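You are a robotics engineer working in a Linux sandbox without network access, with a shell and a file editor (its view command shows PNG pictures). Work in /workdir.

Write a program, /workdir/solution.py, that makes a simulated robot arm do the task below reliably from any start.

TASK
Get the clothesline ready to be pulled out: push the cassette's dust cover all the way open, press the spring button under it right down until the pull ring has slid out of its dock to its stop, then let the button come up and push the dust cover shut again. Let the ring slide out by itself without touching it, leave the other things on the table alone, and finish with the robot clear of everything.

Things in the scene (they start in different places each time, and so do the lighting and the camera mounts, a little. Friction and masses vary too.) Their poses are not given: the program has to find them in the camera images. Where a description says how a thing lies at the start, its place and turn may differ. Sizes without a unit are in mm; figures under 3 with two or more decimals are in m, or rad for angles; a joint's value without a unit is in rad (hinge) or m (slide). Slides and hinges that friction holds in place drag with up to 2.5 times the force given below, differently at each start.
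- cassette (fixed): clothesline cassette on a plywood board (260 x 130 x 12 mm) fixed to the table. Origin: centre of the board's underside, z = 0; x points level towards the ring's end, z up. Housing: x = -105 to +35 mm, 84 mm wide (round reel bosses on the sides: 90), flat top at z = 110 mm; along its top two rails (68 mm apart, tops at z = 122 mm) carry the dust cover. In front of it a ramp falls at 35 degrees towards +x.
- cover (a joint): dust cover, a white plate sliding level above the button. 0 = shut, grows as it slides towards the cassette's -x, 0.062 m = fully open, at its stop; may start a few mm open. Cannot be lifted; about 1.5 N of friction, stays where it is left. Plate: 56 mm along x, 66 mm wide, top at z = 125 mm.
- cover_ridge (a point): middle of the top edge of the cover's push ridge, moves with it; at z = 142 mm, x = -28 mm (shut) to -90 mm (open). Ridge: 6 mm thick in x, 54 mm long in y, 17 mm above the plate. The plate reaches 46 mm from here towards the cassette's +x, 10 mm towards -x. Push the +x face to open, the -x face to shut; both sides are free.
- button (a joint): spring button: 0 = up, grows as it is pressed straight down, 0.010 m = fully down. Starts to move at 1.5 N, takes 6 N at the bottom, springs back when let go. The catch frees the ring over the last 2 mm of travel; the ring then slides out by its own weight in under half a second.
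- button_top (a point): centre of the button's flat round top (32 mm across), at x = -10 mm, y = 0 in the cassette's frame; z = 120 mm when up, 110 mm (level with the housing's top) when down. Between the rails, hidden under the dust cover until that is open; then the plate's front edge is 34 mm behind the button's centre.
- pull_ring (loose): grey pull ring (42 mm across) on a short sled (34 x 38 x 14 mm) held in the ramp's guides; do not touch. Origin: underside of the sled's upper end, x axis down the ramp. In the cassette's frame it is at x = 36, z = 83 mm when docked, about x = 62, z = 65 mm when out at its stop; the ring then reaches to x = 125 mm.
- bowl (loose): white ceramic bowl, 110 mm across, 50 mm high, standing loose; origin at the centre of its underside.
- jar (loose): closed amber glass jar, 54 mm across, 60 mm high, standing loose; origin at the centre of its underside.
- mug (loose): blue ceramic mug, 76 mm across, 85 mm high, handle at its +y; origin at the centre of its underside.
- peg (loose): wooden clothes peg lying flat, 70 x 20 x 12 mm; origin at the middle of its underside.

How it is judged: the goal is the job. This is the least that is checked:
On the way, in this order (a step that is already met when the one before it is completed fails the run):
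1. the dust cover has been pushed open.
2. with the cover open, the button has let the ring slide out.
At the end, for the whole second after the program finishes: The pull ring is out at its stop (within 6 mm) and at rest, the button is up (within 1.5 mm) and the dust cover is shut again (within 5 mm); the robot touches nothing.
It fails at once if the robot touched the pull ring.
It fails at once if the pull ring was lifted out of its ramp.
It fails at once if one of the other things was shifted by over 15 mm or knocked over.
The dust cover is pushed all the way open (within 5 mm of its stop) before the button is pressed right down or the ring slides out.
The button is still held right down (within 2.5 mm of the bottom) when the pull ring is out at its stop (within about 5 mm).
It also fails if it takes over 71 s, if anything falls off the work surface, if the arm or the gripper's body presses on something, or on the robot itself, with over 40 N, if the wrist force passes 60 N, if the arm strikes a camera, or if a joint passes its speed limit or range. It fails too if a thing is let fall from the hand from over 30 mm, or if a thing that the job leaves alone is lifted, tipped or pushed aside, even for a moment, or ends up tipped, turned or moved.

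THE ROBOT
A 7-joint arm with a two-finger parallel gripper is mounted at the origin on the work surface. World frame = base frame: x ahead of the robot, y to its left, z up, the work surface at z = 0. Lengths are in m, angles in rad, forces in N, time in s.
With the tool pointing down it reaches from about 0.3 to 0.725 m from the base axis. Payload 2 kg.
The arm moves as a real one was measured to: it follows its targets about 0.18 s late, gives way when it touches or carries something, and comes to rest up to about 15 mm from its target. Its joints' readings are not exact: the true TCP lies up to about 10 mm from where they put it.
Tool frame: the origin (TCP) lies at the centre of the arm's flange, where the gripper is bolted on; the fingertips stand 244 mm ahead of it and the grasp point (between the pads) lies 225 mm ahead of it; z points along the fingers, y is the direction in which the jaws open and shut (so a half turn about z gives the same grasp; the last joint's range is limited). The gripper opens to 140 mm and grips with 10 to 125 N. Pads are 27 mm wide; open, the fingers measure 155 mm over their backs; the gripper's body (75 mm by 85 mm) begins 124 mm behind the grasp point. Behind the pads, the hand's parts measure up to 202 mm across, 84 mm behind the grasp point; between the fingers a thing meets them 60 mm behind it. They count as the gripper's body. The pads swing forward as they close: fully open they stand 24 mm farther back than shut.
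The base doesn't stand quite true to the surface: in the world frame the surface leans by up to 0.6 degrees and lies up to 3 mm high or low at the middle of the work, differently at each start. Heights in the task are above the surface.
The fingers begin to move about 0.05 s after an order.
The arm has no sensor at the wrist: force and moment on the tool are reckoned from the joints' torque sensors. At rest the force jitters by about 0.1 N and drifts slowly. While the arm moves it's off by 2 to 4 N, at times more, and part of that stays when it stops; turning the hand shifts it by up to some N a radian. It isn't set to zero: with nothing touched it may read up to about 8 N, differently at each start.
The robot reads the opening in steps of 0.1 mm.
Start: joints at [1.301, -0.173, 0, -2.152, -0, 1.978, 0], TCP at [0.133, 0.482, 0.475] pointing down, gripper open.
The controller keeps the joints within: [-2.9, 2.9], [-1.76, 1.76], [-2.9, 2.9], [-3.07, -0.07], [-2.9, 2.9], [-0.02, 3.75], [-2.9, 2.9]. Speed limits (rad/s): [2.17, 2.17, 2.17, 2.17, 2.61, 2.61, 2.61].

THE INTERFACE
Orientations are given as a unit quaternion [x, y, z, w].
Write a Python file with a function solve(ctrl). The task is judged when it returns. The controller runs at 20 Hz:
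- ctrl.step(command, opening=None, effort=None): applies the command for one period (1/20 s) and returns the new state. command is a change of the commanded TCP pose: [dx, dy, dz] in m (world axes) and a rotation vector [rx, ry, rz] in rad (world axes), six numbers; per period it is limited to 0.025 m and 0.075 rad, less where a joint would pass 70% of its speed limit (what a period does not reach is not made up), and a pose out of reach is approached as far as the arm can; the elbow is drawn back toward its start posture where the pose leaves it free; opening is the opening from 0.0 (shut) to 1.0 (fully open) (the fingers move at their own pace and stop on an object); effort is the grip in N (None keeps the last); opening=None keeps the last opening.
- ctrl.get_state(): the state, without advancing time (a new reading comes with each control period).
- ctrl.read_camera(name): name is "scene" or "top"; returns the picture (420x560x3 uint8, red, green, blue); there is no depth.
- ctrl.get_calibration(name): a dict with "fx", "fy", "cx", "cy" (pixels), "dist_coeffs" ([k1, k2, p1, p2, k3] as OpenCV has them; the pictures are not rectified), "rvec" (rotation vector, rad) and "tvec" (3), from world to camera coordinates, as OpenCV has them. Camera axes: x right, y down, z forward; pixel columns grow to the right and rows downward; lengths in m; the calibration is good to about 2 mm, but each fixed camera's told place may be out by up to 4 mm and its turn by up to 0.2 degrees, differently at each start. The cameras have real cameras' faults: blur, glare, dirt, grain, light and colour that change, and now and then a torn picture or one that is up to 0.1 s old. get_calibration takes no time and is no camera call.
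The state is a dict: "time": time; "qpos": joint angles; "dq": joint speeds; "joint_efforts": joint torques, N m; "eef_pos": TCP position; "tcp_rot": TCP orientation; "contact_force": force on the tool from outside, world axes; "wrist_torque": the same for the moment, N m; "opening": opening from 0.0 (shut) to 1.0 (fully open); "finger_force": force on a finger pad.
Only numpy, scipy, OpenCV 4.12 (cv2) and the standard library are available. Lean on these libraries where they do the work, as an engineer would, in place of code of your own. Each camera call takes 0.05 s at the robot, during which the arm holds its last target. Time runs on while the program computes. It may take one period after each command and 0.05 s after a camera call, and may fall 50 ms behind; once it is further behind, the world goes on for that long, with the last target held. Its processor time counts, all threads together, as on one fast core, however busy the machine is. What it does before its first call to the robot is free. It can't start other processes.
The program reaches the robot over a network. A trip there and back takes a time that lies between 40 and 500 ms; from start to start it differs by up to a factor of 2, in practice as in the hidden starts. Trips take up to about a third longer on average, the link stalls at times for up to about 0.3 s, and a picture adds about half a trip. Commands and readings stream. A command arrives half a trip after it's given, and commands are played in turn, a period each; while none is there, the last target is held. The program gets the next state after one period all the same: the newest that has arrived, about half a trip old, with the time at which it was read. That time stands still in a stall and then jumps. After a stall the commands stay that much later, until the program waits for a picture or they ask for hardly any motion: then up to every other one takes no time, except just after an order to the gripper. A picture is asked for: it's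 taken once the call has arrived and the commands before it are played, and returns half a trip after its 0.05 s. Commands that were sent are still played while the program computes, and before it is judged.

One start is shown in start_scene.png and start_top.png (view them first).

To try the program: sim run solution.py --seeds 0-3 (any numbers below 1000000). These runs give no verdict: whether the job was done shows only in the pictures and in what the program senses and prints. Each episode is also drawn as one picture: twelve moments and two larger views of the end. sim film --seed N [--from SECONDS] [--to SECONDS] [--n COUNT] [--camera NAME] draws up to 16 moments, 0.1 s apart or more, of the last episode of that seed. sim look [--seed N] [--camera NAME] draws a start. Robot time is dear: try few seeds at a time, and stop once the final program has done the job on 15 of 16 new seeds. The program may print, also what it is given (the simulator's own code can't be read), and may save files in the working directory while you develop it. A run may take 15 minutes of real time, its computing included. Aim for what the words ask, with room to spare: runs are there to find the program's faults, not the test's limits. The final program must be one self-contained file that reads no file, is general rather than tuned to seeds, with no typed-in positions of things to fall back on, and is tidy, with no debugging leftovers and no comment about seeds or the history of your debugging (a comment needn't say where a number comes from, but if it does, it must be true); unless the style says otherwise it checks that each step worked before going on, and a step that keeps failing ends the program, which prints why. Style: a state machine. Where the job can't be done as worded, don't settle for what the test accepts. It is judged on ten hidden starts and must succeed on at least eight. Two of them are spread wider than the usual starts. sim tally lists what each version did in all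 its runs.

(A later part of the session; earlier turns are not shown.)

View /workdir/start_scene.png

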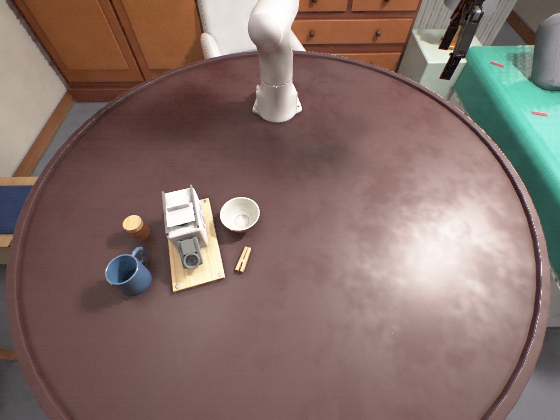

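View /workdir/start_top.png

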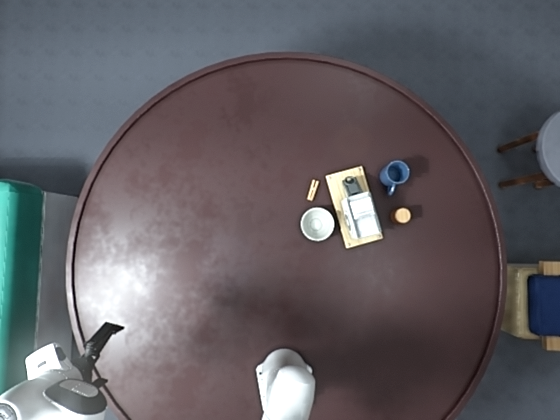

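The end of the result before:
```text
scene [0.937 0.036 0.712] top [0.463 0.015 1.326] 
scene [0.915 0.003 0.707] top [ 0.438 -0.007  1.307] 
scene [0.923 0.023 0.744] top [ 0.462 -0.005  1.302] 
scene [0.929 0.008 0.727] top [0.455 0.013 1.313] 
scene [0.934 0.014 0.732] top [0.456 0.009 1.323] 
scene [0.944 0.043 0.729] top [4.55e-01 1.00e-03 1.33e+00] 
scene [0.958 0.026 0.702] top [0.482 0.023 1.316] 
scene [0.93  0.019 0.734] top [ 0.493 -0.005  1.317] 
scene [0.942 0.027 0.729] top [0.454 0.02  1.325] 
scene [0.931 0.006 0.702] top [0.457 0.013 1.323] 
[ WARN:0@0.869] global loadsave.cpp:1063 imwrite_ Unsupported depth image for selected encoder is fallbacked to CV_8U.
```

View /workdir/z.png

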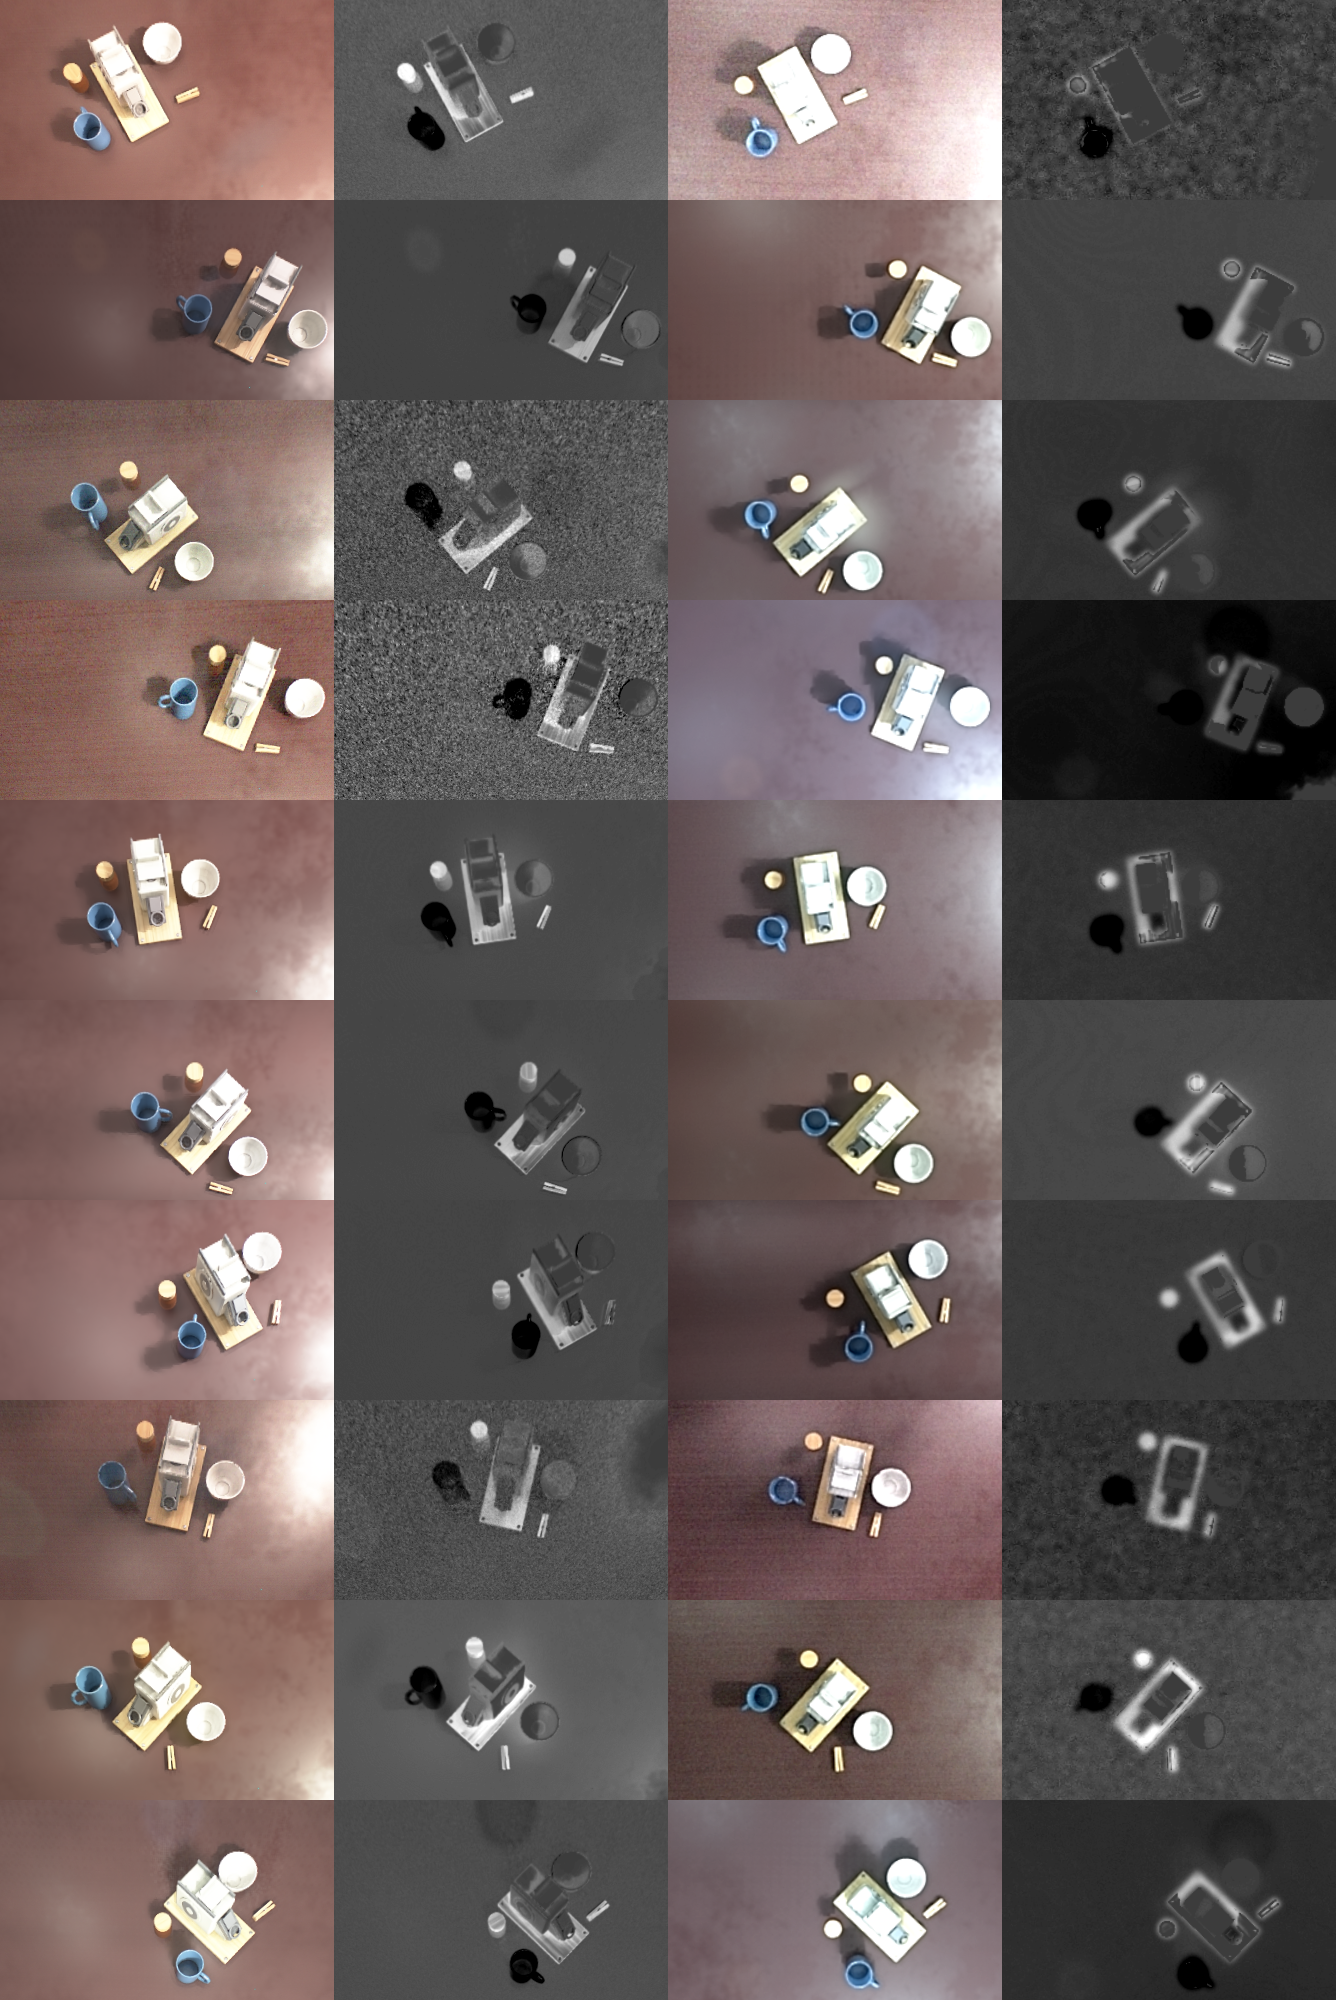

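```bash
cd /workdir; cat > vis.py <<'E'
import cv2
import numpy as np
from scipy.ndimage import map_coordinates
from scipy.optimize import minimize
from scipy.spatial.transform import Rotation

CAMERAS = ("scene", "top")
# Boxes (low corner, high corner) that make up the cassette's bright outline.
BOARD = np.array([[-0.130, -0.065, 0.0], [0.130, 0.065, 0.012]])
HOUSING = np.array([[-0.105, -0.042, 0.012], [0.035, 0.042, 0.110]])
RAILS = np.array([[-0.110, -0.040, 0.110], [0.022, 0.040, 0.122]])


class Frame:
    """A level frame on the table: the cassette's pose."""

    def __init__(self, x, y, yaw):
        self.origin = np.array([x, y, 0.0])
        self.yaw = yaw
        c, s = np.cos(yaw), np.sin(yaw)
        self.axes = np.array([[c, -s, 0.0], [s, c, 0.0], [0.0, 0.0, 1.0]])

    def to_world(self, points):
        return np.asarray(points) @ self.axes.T + self.origin

    def to_local(self, points):
        return (np.asarray(points) - self.origin) @ self.axes


class View:
    """A picture with its calibration, sampled at world points."""

    def __init__(self, calibration, pictures):
        c = calibration
        self.matrix = np.array([[c["fx"], 0, c["cx"]], [0, c["fy"], c["cy"]], [0, 0, 1.0]])
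        self.distortion = np.asarray(c["dist_coeffs"], float)
        self.rvec, self.tvec = np.asarray(c["rvec"], float), np.asarray(c["tvec"], float)
        self.centre = -cv2.Rodrigues(self.rvec)[0].T @ self.tvec
        green = np.median([p[..., 1] for p in pictures], axis=0).astype(np.float32)
        self.grey = cv2.GaussianBlur(green, (0, 0), 0.6)

    def pixels(self, points):
        flat = np.ascontiguousarray(points, float).reshape(-1, 3)
        uv = cv2.projectPoints(flat, self.rvec, self.tvec, self.matrix, self.distortion)[0]
        return uv.reshape(points.shape[:-1] + (2,))

    def sample(self, points):
        uv = self.pixels(points)
        return map_coordinates(self.grey, [uv[..., 1], uv[..., 0]], order=1, mode="nearest")


def search_board(views):
    """Best place and turn (up to a half turn) of a bright, board-sized rectangle."""
    cell = 0.005
    xs, ys = np.arange(0.05, 0.95, cell), np.arange(-0.70, 0.70, cell)
    grid = np.stack(np.meshgrid(xs, ys, [BOARD[1, 2]], indexing="ij"), -1)[:, :, 0]
    edges = np.zeros(grid.shape[:2] + (2,), np.float32)
    for view in views:
        flat = cv2.GaussianBlur(view.sample(grid), (0, 0), 1.0)
        slope = np.dstack(np.gradient(flat))
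        edges += slope / (np.linalg.norm(slope, axis=2, keepdims=True) + 6.0)
    half = 32
    span = np.arange(-half, half + 1) * cell
    patch = np.stack(np.meshgrid(span, span, [0.0], indexing="ij"), -1)[:, :, 0]
    best = (-np.inf, None)
    for yaw in np.radians(np.arange(-90, 90, 4)):
        outside = (np.abs(Frame(0, 0, yaw).to_local(patch)[..., :2]) - BOARD[1, :2]).max(-1)
        shape = np.clip(0.5 - outside / (2 * cell), 0, 1)
        template = np.dstack(np.gradient(shape)).astype(np.float32)
        _, score, _, (j, i) = cv2.minMaxLoc(cv2.matchTemplate(edges, template, cv2.TM_CCORR))
        if score > best[0]:
            best = (score, Frame(xs[i + half], ys[j + half], yaw))
    return best[1]


def sight_blocked(eye, points, box):
    """Whether the lines of sight from eye through points meet the box."""
    t = (box[:, None, :] - eye) / (points - eye)
    return t.min(0).max(-1) < t.max(0).min(-1)


def outline(eye):
    """Pairs of points just inside and just outside the cassette's outline as seen from eye."""
    inner, outer = [], []
    for box in (BOARD, HOUSING):
        for axis in range(3):
            a, b = [k for k in range(3) if k != axis]
            along = np.arange(box[0, axis] + 0.005, box[1, axis] - 0.004, 0.005)
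            for i, j in np.ndindex(2, 2):
                points = np.empty((len(along), 3))
                points[:, axis], points[:, a], points[:, b] = along, box[i, a], box[j, b]
                side = np.cross(points - eye, np.eye(3)[axis])
                side *= 0.003 / np.linalg.norm(side, axis=1, keepdims=True)
                for step in (side, -side):
                    keep = sight_blocked(eye, points - 0.1 * step, box)
                    for other in (BOARD, HOUSING, RAILS):
                        keep &= ~sight_blocked(eye, points + 0.1 * step, other)
                    inner.append((points - step)[keep])
                    outer.append((points + step)[keep])
    return np.stack([np.vstack(inner), np.vstack(outer)])


def fit_outline(view, guess):
    """The pose near guess whose outline best matches the picture, and how well (up to 1)."""
    pairs = outline(guess.to_local(view.centre))
    start = np.array([guess.origin[0], guess.origin[1], guess.yaw])
    scale = np.array([0.004, 0.004, 0.04])

    def cost(p):
        inner, outer = view.sample(Frame(*(start + p * scale)).to_world(pairs))
        return -np.mean(np.tanh((inner - outer) / 80.0))

    simplex = np.vstack([-0.4 * np.ones(3), np.eye(3)])
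    fit = minimize(cost, np.zeros(3), method="Nelder-Mead",
                   options={"initial_simplex": simplex, "xatol": 0.03, "fatol": 1e-3})
    return Frame(*(start + fit.x * scale)), -fit.fun


def ramp_contrast(view, frame):
    """How much darker the ramp's place is than the housing's top."""
    u, v = np.meshgrid(np.linspace(0, 1, 10), np.linspace(-0.015, 0.015, 5))
    top = np.stack([-0.095 + 0.100 * u, v, np.full_like(u, 0.118)], -1)
    ramp = np.stack([0.055 + 0.045 * u, v, 0.080 - 0.032 * u], -1)
    return (view.sample(frame.to_world(top)).mean() - view.sample(frame.to_world(ramp)).mean()) / 255
E
cat > v1.py <<'E'
import pickle,glob,time,sys
from vis import *
tiles=[]
for f in sorted(glob.glob(sys.argv[1])):
    d=pickle.load(open(f,'rb'));t=time.process_time()
    views=[View(d['cal'][n],d['img'][n]) for n in CAMERAS]
    g=search_board(views);t1=time.process_time()-t
    res=[]
    for k in(0,np.pi):
        fits=[fit_outline(v,Frame(*g.origin[:2],g.yaw+k)) for v in views]
        res.append((sum(s+ramp_contrast(v,fr) for v,(fr,s) in zip(views,fits)),fits))
    res.sort(key=lambda r:-r[0]);fits=res[0][1]
    print(f,'%.2f %.2f'%(t1,time.process_time()-t),np.round([r[0] for r in res],2),[round(s,2) for _,s in fits],fits[0][0].origin.round(3),round(np.degrees(fits[0][0].yaw),1),(fits[0][0].to_local(fits[1][0].origin)*1e3).round(1),round(np.degrees(fits[0][0].yaw-fits[1][0].yaw),1))
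    for v,n,(fr,s) in zip(views,CAMERAS,fits):
        im=np.median(d['img'][n],0).astype(np.uint8)[...,::-1]
        c=v.pixels(fr.to_world(np.array([[0,0,.06]])))[0];S=3.5
        M=np.array([[S,0,200-S*c[0]],[0,S,200-S*c[1]]]);w=cv2.warpAffine(im,M,(400,400),flags=cv2.INTER_CUBIC)
        for p in v.pixels(fr.to_world(outline(fr.to_local(v.centre)).mean(0))): cv2.circle(w,tuple(np.round(M@[*p,1]).astype(int)),1,(0,200,0),-1)
        for p in v.pixels(fr.to_world(np.array([[-.028,-.027,.142],[-.028,.027,.142],[.018,.033,.125],[.018,-.033,.125],[.035,.042,.11],[.035,-.042,.11],[-.105,.034,.122],[-.105,-.034,.122]]))): cv2.circle(w,tuple(np.round(M@[*p,1]).astype(int)),2,(0,0,255),-1)
        tiles.append(w)
cv2.imwrite('z.png',np.vstack([np.hstack(tiles[i:i+4]) for i in range(0,len(tiles)-3,4)]))
E
python v1.py 'data/g_*'
```

View /workdir/z.png

```text
data/g_0.0014.pkl 0.28 0.32 [1.89 1.54] [np.float64(0.9), np.float64(0.79)] [ 0.526 -0.114  0.   ] 28.6 [ 7.7 -3.4  0. ] 0.1
data/g_0.0066.pkl 0.20 0.23 [2.47 1.18] [np.float64(0.72), np.float64(0.85)] [0.588 0.263 0.   ] -28.5 [ 5.6 -1.1  0. ] -0.5
data/g_0.0099.pkl 0.20 0.23 [2.82 0.85] [np.float64(0.86), np.float64(0.81)] [ 0.634 -0.049  0.   ] -49.6 [ 2.7 10.1  0. ] 0.5
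data/g_0.0122.pkl 0.19 0.23 [2.11 1.42] [np.float64(0.88), np.float64(0.79)] [0.553 0.218 0.   ] -21.8 [2.7 2.4 0. ] 0.4
data/g_0.0165.pkl 0.19 0.22 [2.34 1.3 ] [np.float64(0.83), np.float64(0.87)] [ 0.54  -0.039  0.   ] 8.4 [ 2.1 -2.2  0. ] -0.1
data/g_0.0185.pkl 0.18 0.22 [2.87 0.93] [np.float64(0.9), np.float64(0.86)] [0.63  0.117 0.   ] -43.0 [2.9 0.2 0. ] 0.6
data/g_0.0259.pkl 0.20 0.23 [2.12 1.02] [np.float64(0.71), np.float64(0.76)] [0.55  0.169 0.   ] 29.1 [-2.  -0.2  0. ] -0.5
data/g_0.0270.pkl 0.19 0.23 [2.48 0.95] [np.float64(0.7), np.float64(0.82)] [0.497 0.027 0.   ] -12.6 [ 1.9 -2.8  0. ] 0.2
data/g_0.0393.pkl 0.20 0.23 [2.77 0.9 ] [np.float64(0.84), np.float64(0.89)] [ 0.558 -0.031  0.   ] -41.3 [5.3 2.4 0. ] 0.8
data/g_0.0437.pkl 0.19 0.22 [2.04 1.49] [np.float64(0.88), np.float64(0.86)] [0.602 0.128 0.   ] 46.0 [2.5 6.3 0. ] -0.4
```

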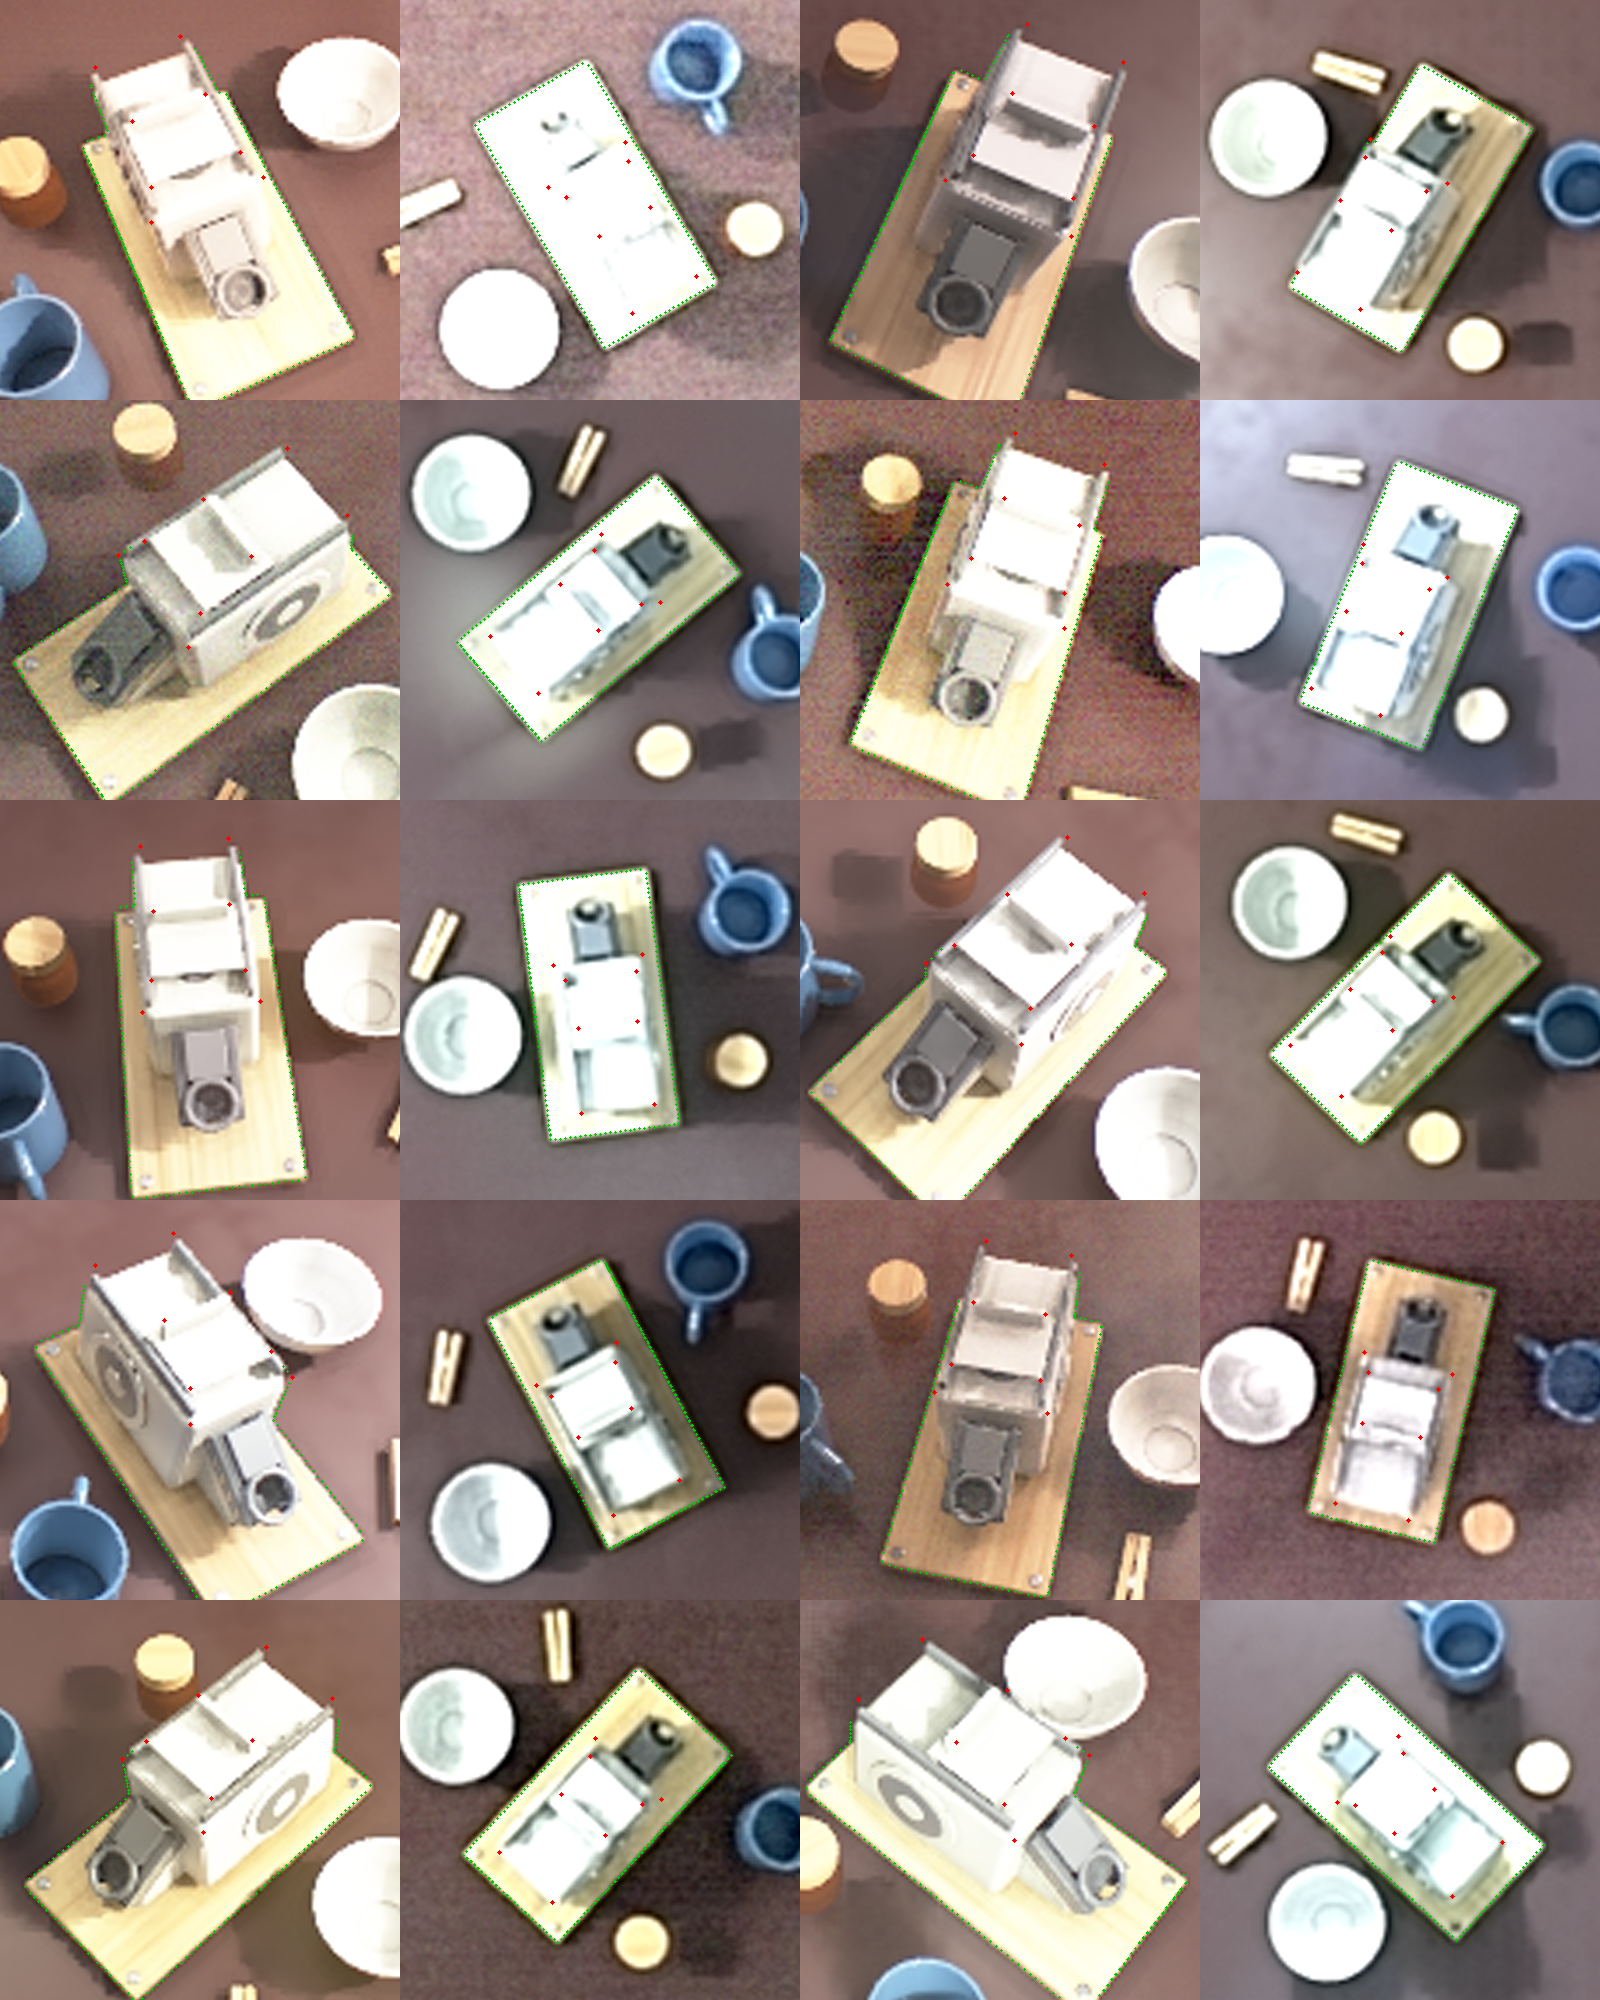

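```bash
cd /workdir; cat vis.py > exp.py; cat >> exp.py <<'E'

import pickle
def solve(ctrl):
    cal={n:ctrl.get_calibration(n) for n in CAMERAS}
    img={n:[ctrl.read_camera(n) for _ in range(2)] for n in CAMERAS}
    views=[View(cal[n],img[n]) for n in CAMERAS]
    g=search_board(views);res=[]
    for k in(0,np.pi):
        fits=[fit_outline(v,Frame(*g.origin[:2],g.yaw+k)) for v in views]
        res.append((sum(s+ramp_contrast(v,fr) for v,(fr,s) in zip(views,fits)),fits))
    fits=max(res,key=lambda r:r[0])[1]
    F=Frame(*np.mean([f.origin[:2] for f,_ in fits],0),np.mean([f.yaw for f,_ in fits]))
    s=ctrl.get_state(); L=[]; pics=[]
    R0=Rotation.from_quat(s['tcp_rot']); Rt=Rotation.from_euler('z',F.yaw)*Rotation.from_euler('x',np.pi)
    tip=lambda s:F.to_local(s['eef_pos']+Rotation.from_quat(s['tcp_rot']).apply([0,0,.244]))
    cmd=tip(s)
    def step(d,r=np.zeros(3)):
        nonlocal cmd,s
        cmd=cmd+d; s=ctrl.step(np.r_[F.axes@d,r],opening=0.,effort=60)
        L.append(np.r_[s['time'],cmd,tip(s),s['contact_force']@F.axes,(Rotation.from_quat(s['tcp_rot'])*Rt.inv()).as_rotvec()@F.axes,s['opening'],s['eef_pos']])
    def move(d,T,r=np.zeros(3)):
        u=np.linspace(0,1,int(T*20)+1);w=np.diff(u**3*(10-15*u+6*u*u))
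        for k in w: step(np.array(d)*k,r*k)
    def wait(T):
        for _ in range(int(T*20)): step(np.zeros(3))
    def pic(tag): pics.append((tag,ctrl.read_camera('scene'),tip(ctrl.get_state())))
    def goto(p,T):
        move(np.array(p)-tip(s),T);wait(1.);print(s['time'],'err',((tip(s)-p)*1e3).round(1),'cmd-tip',((cmd-tip(s))*1e3).round(1),L[-1][7:13].round(3))
    def guard(d,v,thr,mx):
        d=np.array(d,float);f0=L[-1][7:10]
        for i in range(int(mx/v*20)):
            step(d*v/20)
            if -(L[-1][7:10]-f0)@d>thr: break
        wait(1.);print(s['time'],'guard',(tip(s)*1e3).round(1),(L[-1][7:10]-f0).round(1));return tip(s)
    move(np.array([.005,0,.24])-cmd,3.,(Rt*R0.inv()).as_rotvec());wait(1)
    goto([.005,0,.16],1.2);goto([.005,0,.16],.5);pic('hover')
    p=guard([0,0,-1],.012,8,.06);pic('touch')
    move([0,0,tip(s)[2]-cmd[2]+.007],.6);wait(1)
    q=guard([-1,0,0],.02,12,.13);pic('open')
    goto(q+[.02,0,.015],1.);goto([q[0]+.0635,0,p[2]+.01],1.2);pic('above')
    guard([0,0,-1],.012,16,.05);pic('press')
    goto([q[0]+.0635,0,p[2]+.04],1.);goto([q[0]-.045,0,p[2]+.04],1.5);goto([q[0]-.045,0,p[2]+.007],1.);pic('behind')
    guard([1,0,0],.02,12,.11);pic('shut')
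    move([-.02,0,0],.5);move([0,0,.1],1);wait(.5);pic('end')
    pickle.dump(dict(L=np.array(L),pics=pics,cal=cal,img=img,F=(*F.origin[:2],F.yaw)),open('data/e_%.4f.pkl'%abs(cal['scene']['tvec'][0]),'wb'))
E
sim run exp.py --seeds 0-1
cat > pl.py <<'E'
import pickle,sys,numpy as np,cv2
d=pickle.load(open(sys.argv[1],'rb'));L=d['L'];W=1900
def panel(ys,lo,hi,st,H=300):
    im=np.full((H,W,3),255,np.uint8);t=L[:,0];X=t/t[-1]*W
    for g in np.arange(lo,hi,st):
        y=int((hi-g)/(hi-lo)*H);cv2.line(im,(0,y),(W,y),(220,)*3);cv2.putText(im,'%g'%g,(0,y),0,.4,(0,0,0))
    for g in range(0,int(t[-1]),2):
        x=int(g/t[-1]*W);cv2.line(im,(x,0),(x,H),(220,)*3);cv2.putText(im,str(g),(x,H-2),0,.4,(0,0,0))
    for y,c in zip(ys,[(0,0,255),(0,160,0),(255,0,0)]): cv2.polylines(im,[np.c_[X,(hi-y)/(hi-lo)*H].astype(np.int32)],False,c,1,cv2.LINE_AA)
    return im
cv2.imwrite('p.png',np.vstack([panel(L[:,[1,4]].T*1e3,-140,40,20),panel(L[:,[2,5]].T*1e3,-20,20,5,200),panel(L[:,[3,6]].T*1e3,90,180,10,360),panel(L[:,7:10].T,-25,30,5),panel(L[:,10:13].T*1e3,-50,50,10,200)]))
E
python -c "import matplotlib" ; python pl.py data/e_0.0099.pkl
```

View /workdir/p.png

```text
seed 0: ran (50.19 s, 0.23 s of it while the program computed)
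  peaks (forces smoothed over 0.04 s; joint_speed as a share of its limit): {'wrist_N': 14.72, 'joint_speed': 0.34}
  printed:
    7.45 err [1.3 2.4 3.4] cmd-tip [ 1.2 -3.1 -0.8] [ 7.066e+00 -4.260e-01 -5.070e+00  1.000e-03  1.600e-02  1.100e-02]
    8.95 err [ 1.4  1.5 -0.4] cmd-tip [-0.2 -4.6 -0.4] [ 7.160e+00 -1.305e+00 -3.223e+00  1.000e-03  1.700e-02  1.100e-02]
    14.175 guard [  4.   -0.7 131.7] [-3.1 -1.7 10.2]
    22.8 guard [-65.4   5.7 137.9] [14.1  2.4 -2.7]
    25.075 err [-19.3  -1.7 -12.3] cmd-tip [-24.   -7.1  13. ] [ 1.5733e+01  1.7040e+00 -1.0197e+01  1.6000e-02 -3.8000e-02  3.0000e-03]
    27.275 err [-23.4 -11.5  12.6] cmd-tip [-0.6  4.4  0.4] [ 8.009 -1.368 -5.09  -0.009 -0.023 -0.018]
    32.7 guard [-24.9 -11.8 131.1] [-2.3 -2.  15.3]
    34.9917 err [ -0.6  -0.2 -26.2] cmd-tip [-0.5  4.9  0. ] [ 7.478 -0.009 -3.48  -0.009 -0.022 -0.02 ]
    37.4917 err [ 8.8  8.2 -1.3] cmd-tip [-9.3 -3.3  1.4] [ 8.837e+00  8.200e-02 -4.102e+00 -1.100e-02 -8.000e-03  1.900e-02]
    39.4917 err [-2.4 -2.4 -0.2] cmd-tip [-6.9 -0.9  1.5] [ 6.976e+00  5.720e-01 -4.425e+00 -2.100e-02 -1.000e-03  2.000e-02]
    46.2667 guard [-34.3 -11.3 140.6] [-8.1 -3.4  2.1]
seed 1: ran (50.11 s, 0.16 s of it while the program computed)
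  peaks (forces smoothed over 0.04 s; joint_speed as a share of its limit): {'wrist_N': 13.63, 'joint_speed': 0.24}
  printed:
    7.35 err [4.6 1.1 3.3] cmd-tip [-3.2 -1.9 -1.5] [-4.084e+00 -1.890e+00 -4.320e-01  1.400e-02  2.000e-03 -1.300e-02]
    8.85 err [ 1.7 -1.2 -0.7] cmd-tip [-4.9 -0.7 -0.8] [-3.293e+00 -6.770e-01  2.000e-01  1.500e-02  3.000e-03 -1.100e-02]
    14.0667 guard [  4.2   0.3 128.4] [-2.5  1.4 10.2]
    22.7833 guard [-75.9  -2.1 134.7] [13.7  2.  -2.4]
    25.05 err [-19.6   0.6 -12.3] cmd-tip [-19.7  -0.4  12.9] [ 3.782e+00 -1.205e+00 -8.714e+00 -7.000e-03 -3.000e-02 -1.400e-02]
    27.25 err [-20.3   2.5  12.4] cmd-tip [ 0.7 -2.8  0.5] [-4.17  -2.103 -1.168  0.008 -0.019  0.009]
    32.6667 guard [-30.9   2.5 114.5] [-0.5  2.8  5.8]
    34.9417 err [  0.9  -1.  -15.9] cmd-tip [-2.1 -1.8  2.9] [-4.308 -1.643 -0.344  0.009 -0.016  0.011]
    37.4417 err [ 5.9 -1.9  2.3] cmd-tip [-7.9  0.1  0.6] [-3.007e+00 -2.314e+00 -1.350e+00  1.600e-02  3.000e-03 -2.800e-02]
    39.4417 err [-4.3  2.6  4.3] cmd-tip [-3.6 -2.5 -3.7] [-2.422e+00 -1.504e+00  2.380e-01  1.400e-02  1.000e-03 -2.800e-02]
    46.2083 guard [-45.7   4.6 137.1] [-10.6  -0.    1.5]
seed 0 drawn, picture: /workdir/pics/film_12_0.png
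seed 1 drawn, picture: /workdir/pics/film_12_1.png
2 run
Traceback (most recent call last):
  File "<string>", line 1, in <module>
    import matplotlib
ModuleNotFoundError: No module named 'matplotlib'
```

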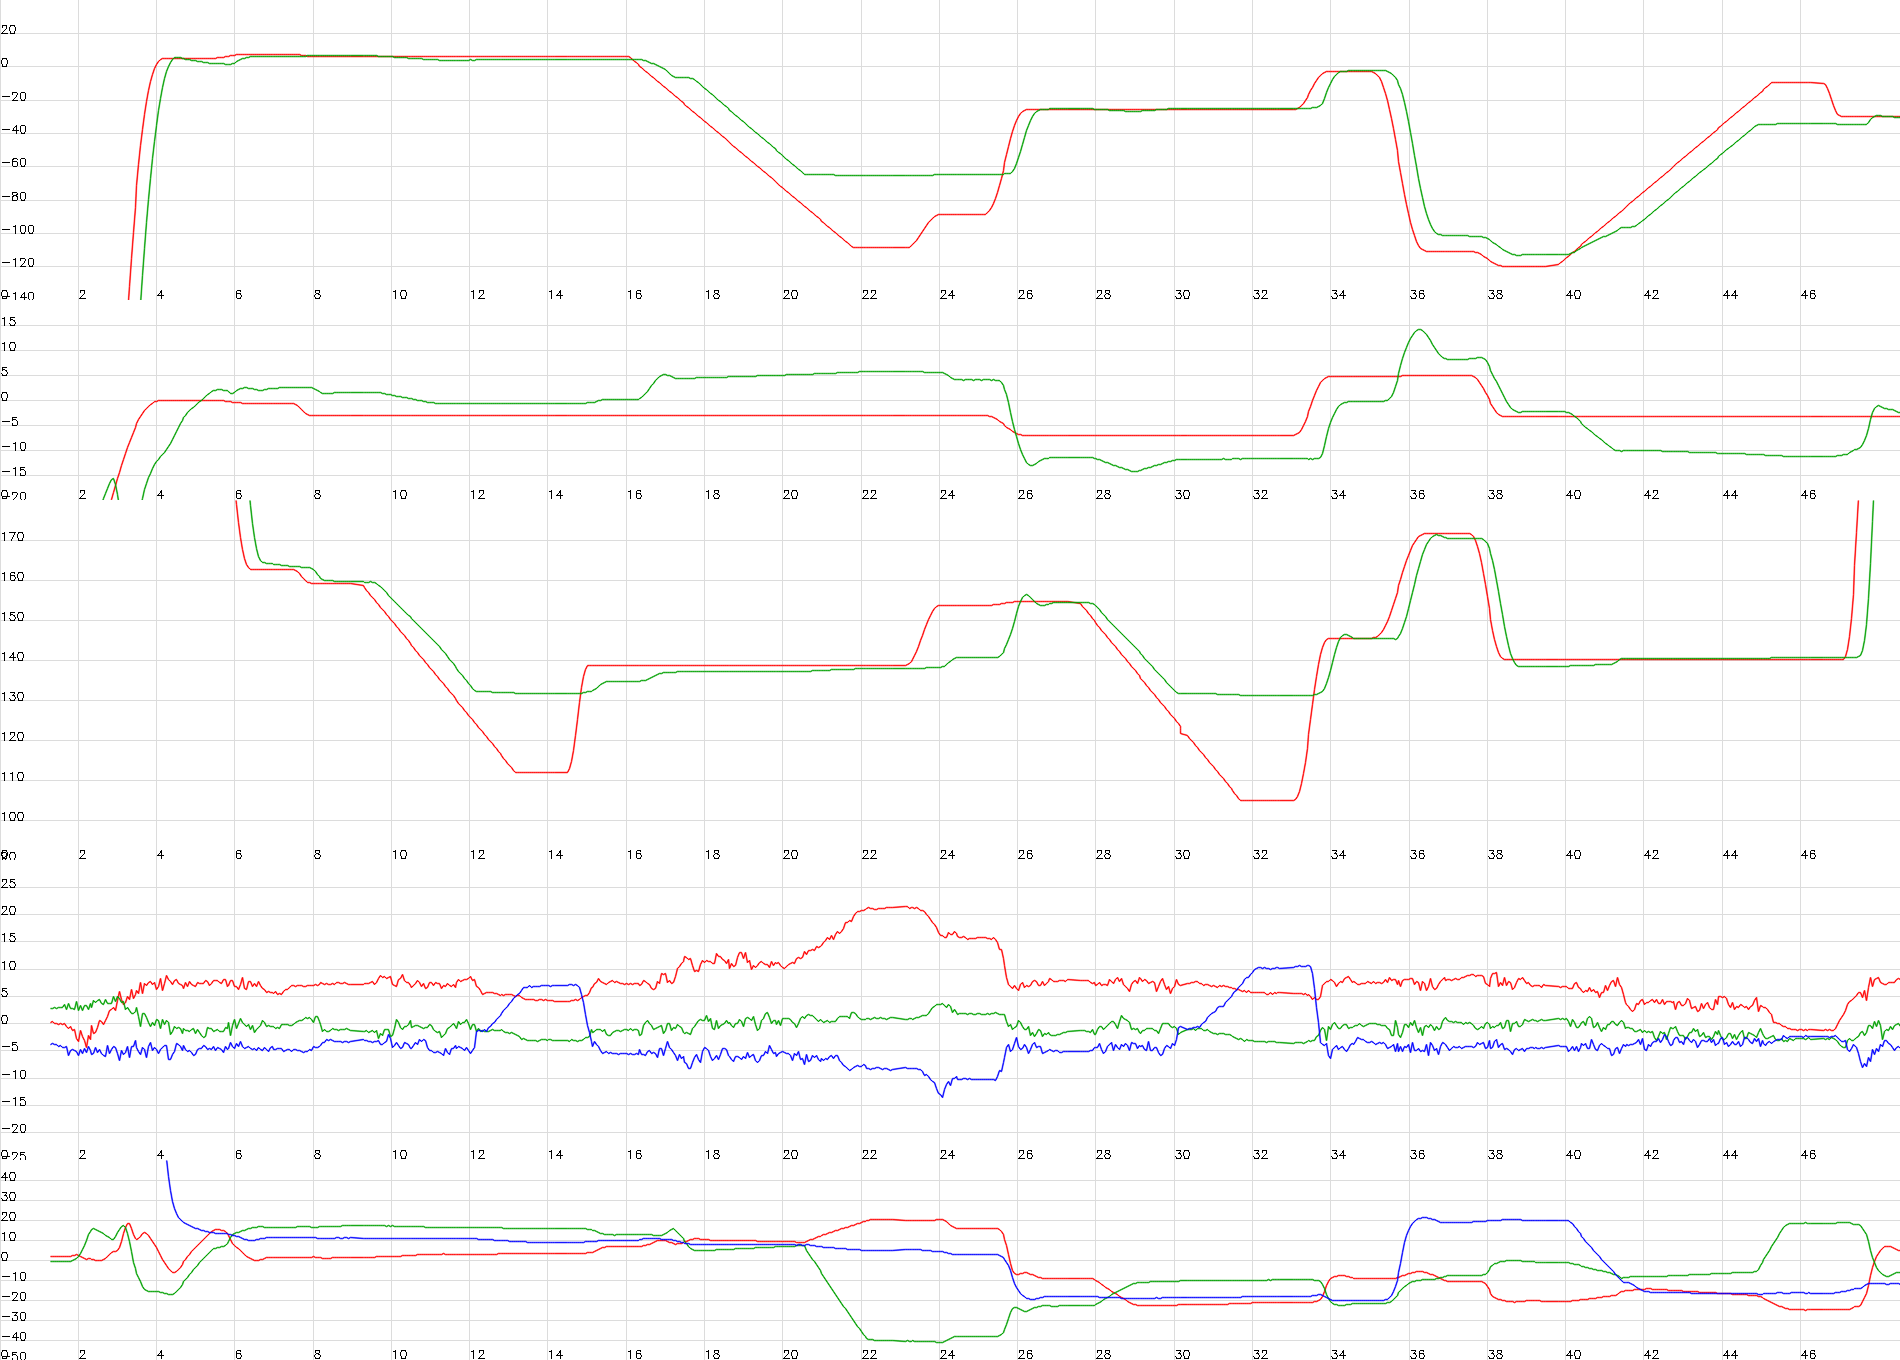

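```bash
cd /workdir; cat > v2.py <<'E'
import pickle,sys
from vis import *
rows=[]
for f in sys.argv[1:]:
    d=pickle.load(open(f,'rb'));F=Frame(*d['F']);v=View(d['cal']['scene'],d['img']['scene']);t=[]
    for tag,im,tip in d['pics'][:8]:
        c=v.pixels(F.to_world(np.array([[0,0,.11]])))[0];S=3.5
        M=np.array([[S,0,220-S*c[0]],[0,S,220-S*c[1]]]);w=cv2.warpAffine(im[...,::-1],M,(440,440),flags=cv2.INTER_CUBIC)
        for p in v.pixels(F.to_world(tip+np.array([[a,b,0] for a in(-.0135,.0135) for b in(-.0075,.0075)]))): cv2.circle(w,tuple(np.round(M@[*p,1]).astype(int)),2,(0,0,255),-1)
        cv2.putText(w,tag,(5,20),0,.7,(0,255,255));t.append(w)
    t+=[w*0]*(8-len(t))
    rows+=[np.hstack(t[:4]),np.hstack(t[4:])]
cv2.imwrite('z.png',np.vstack(rows))
E
python v2.py data/e_*
```

View /workdir/z.png

View /workdir/pics/film_12_1.png

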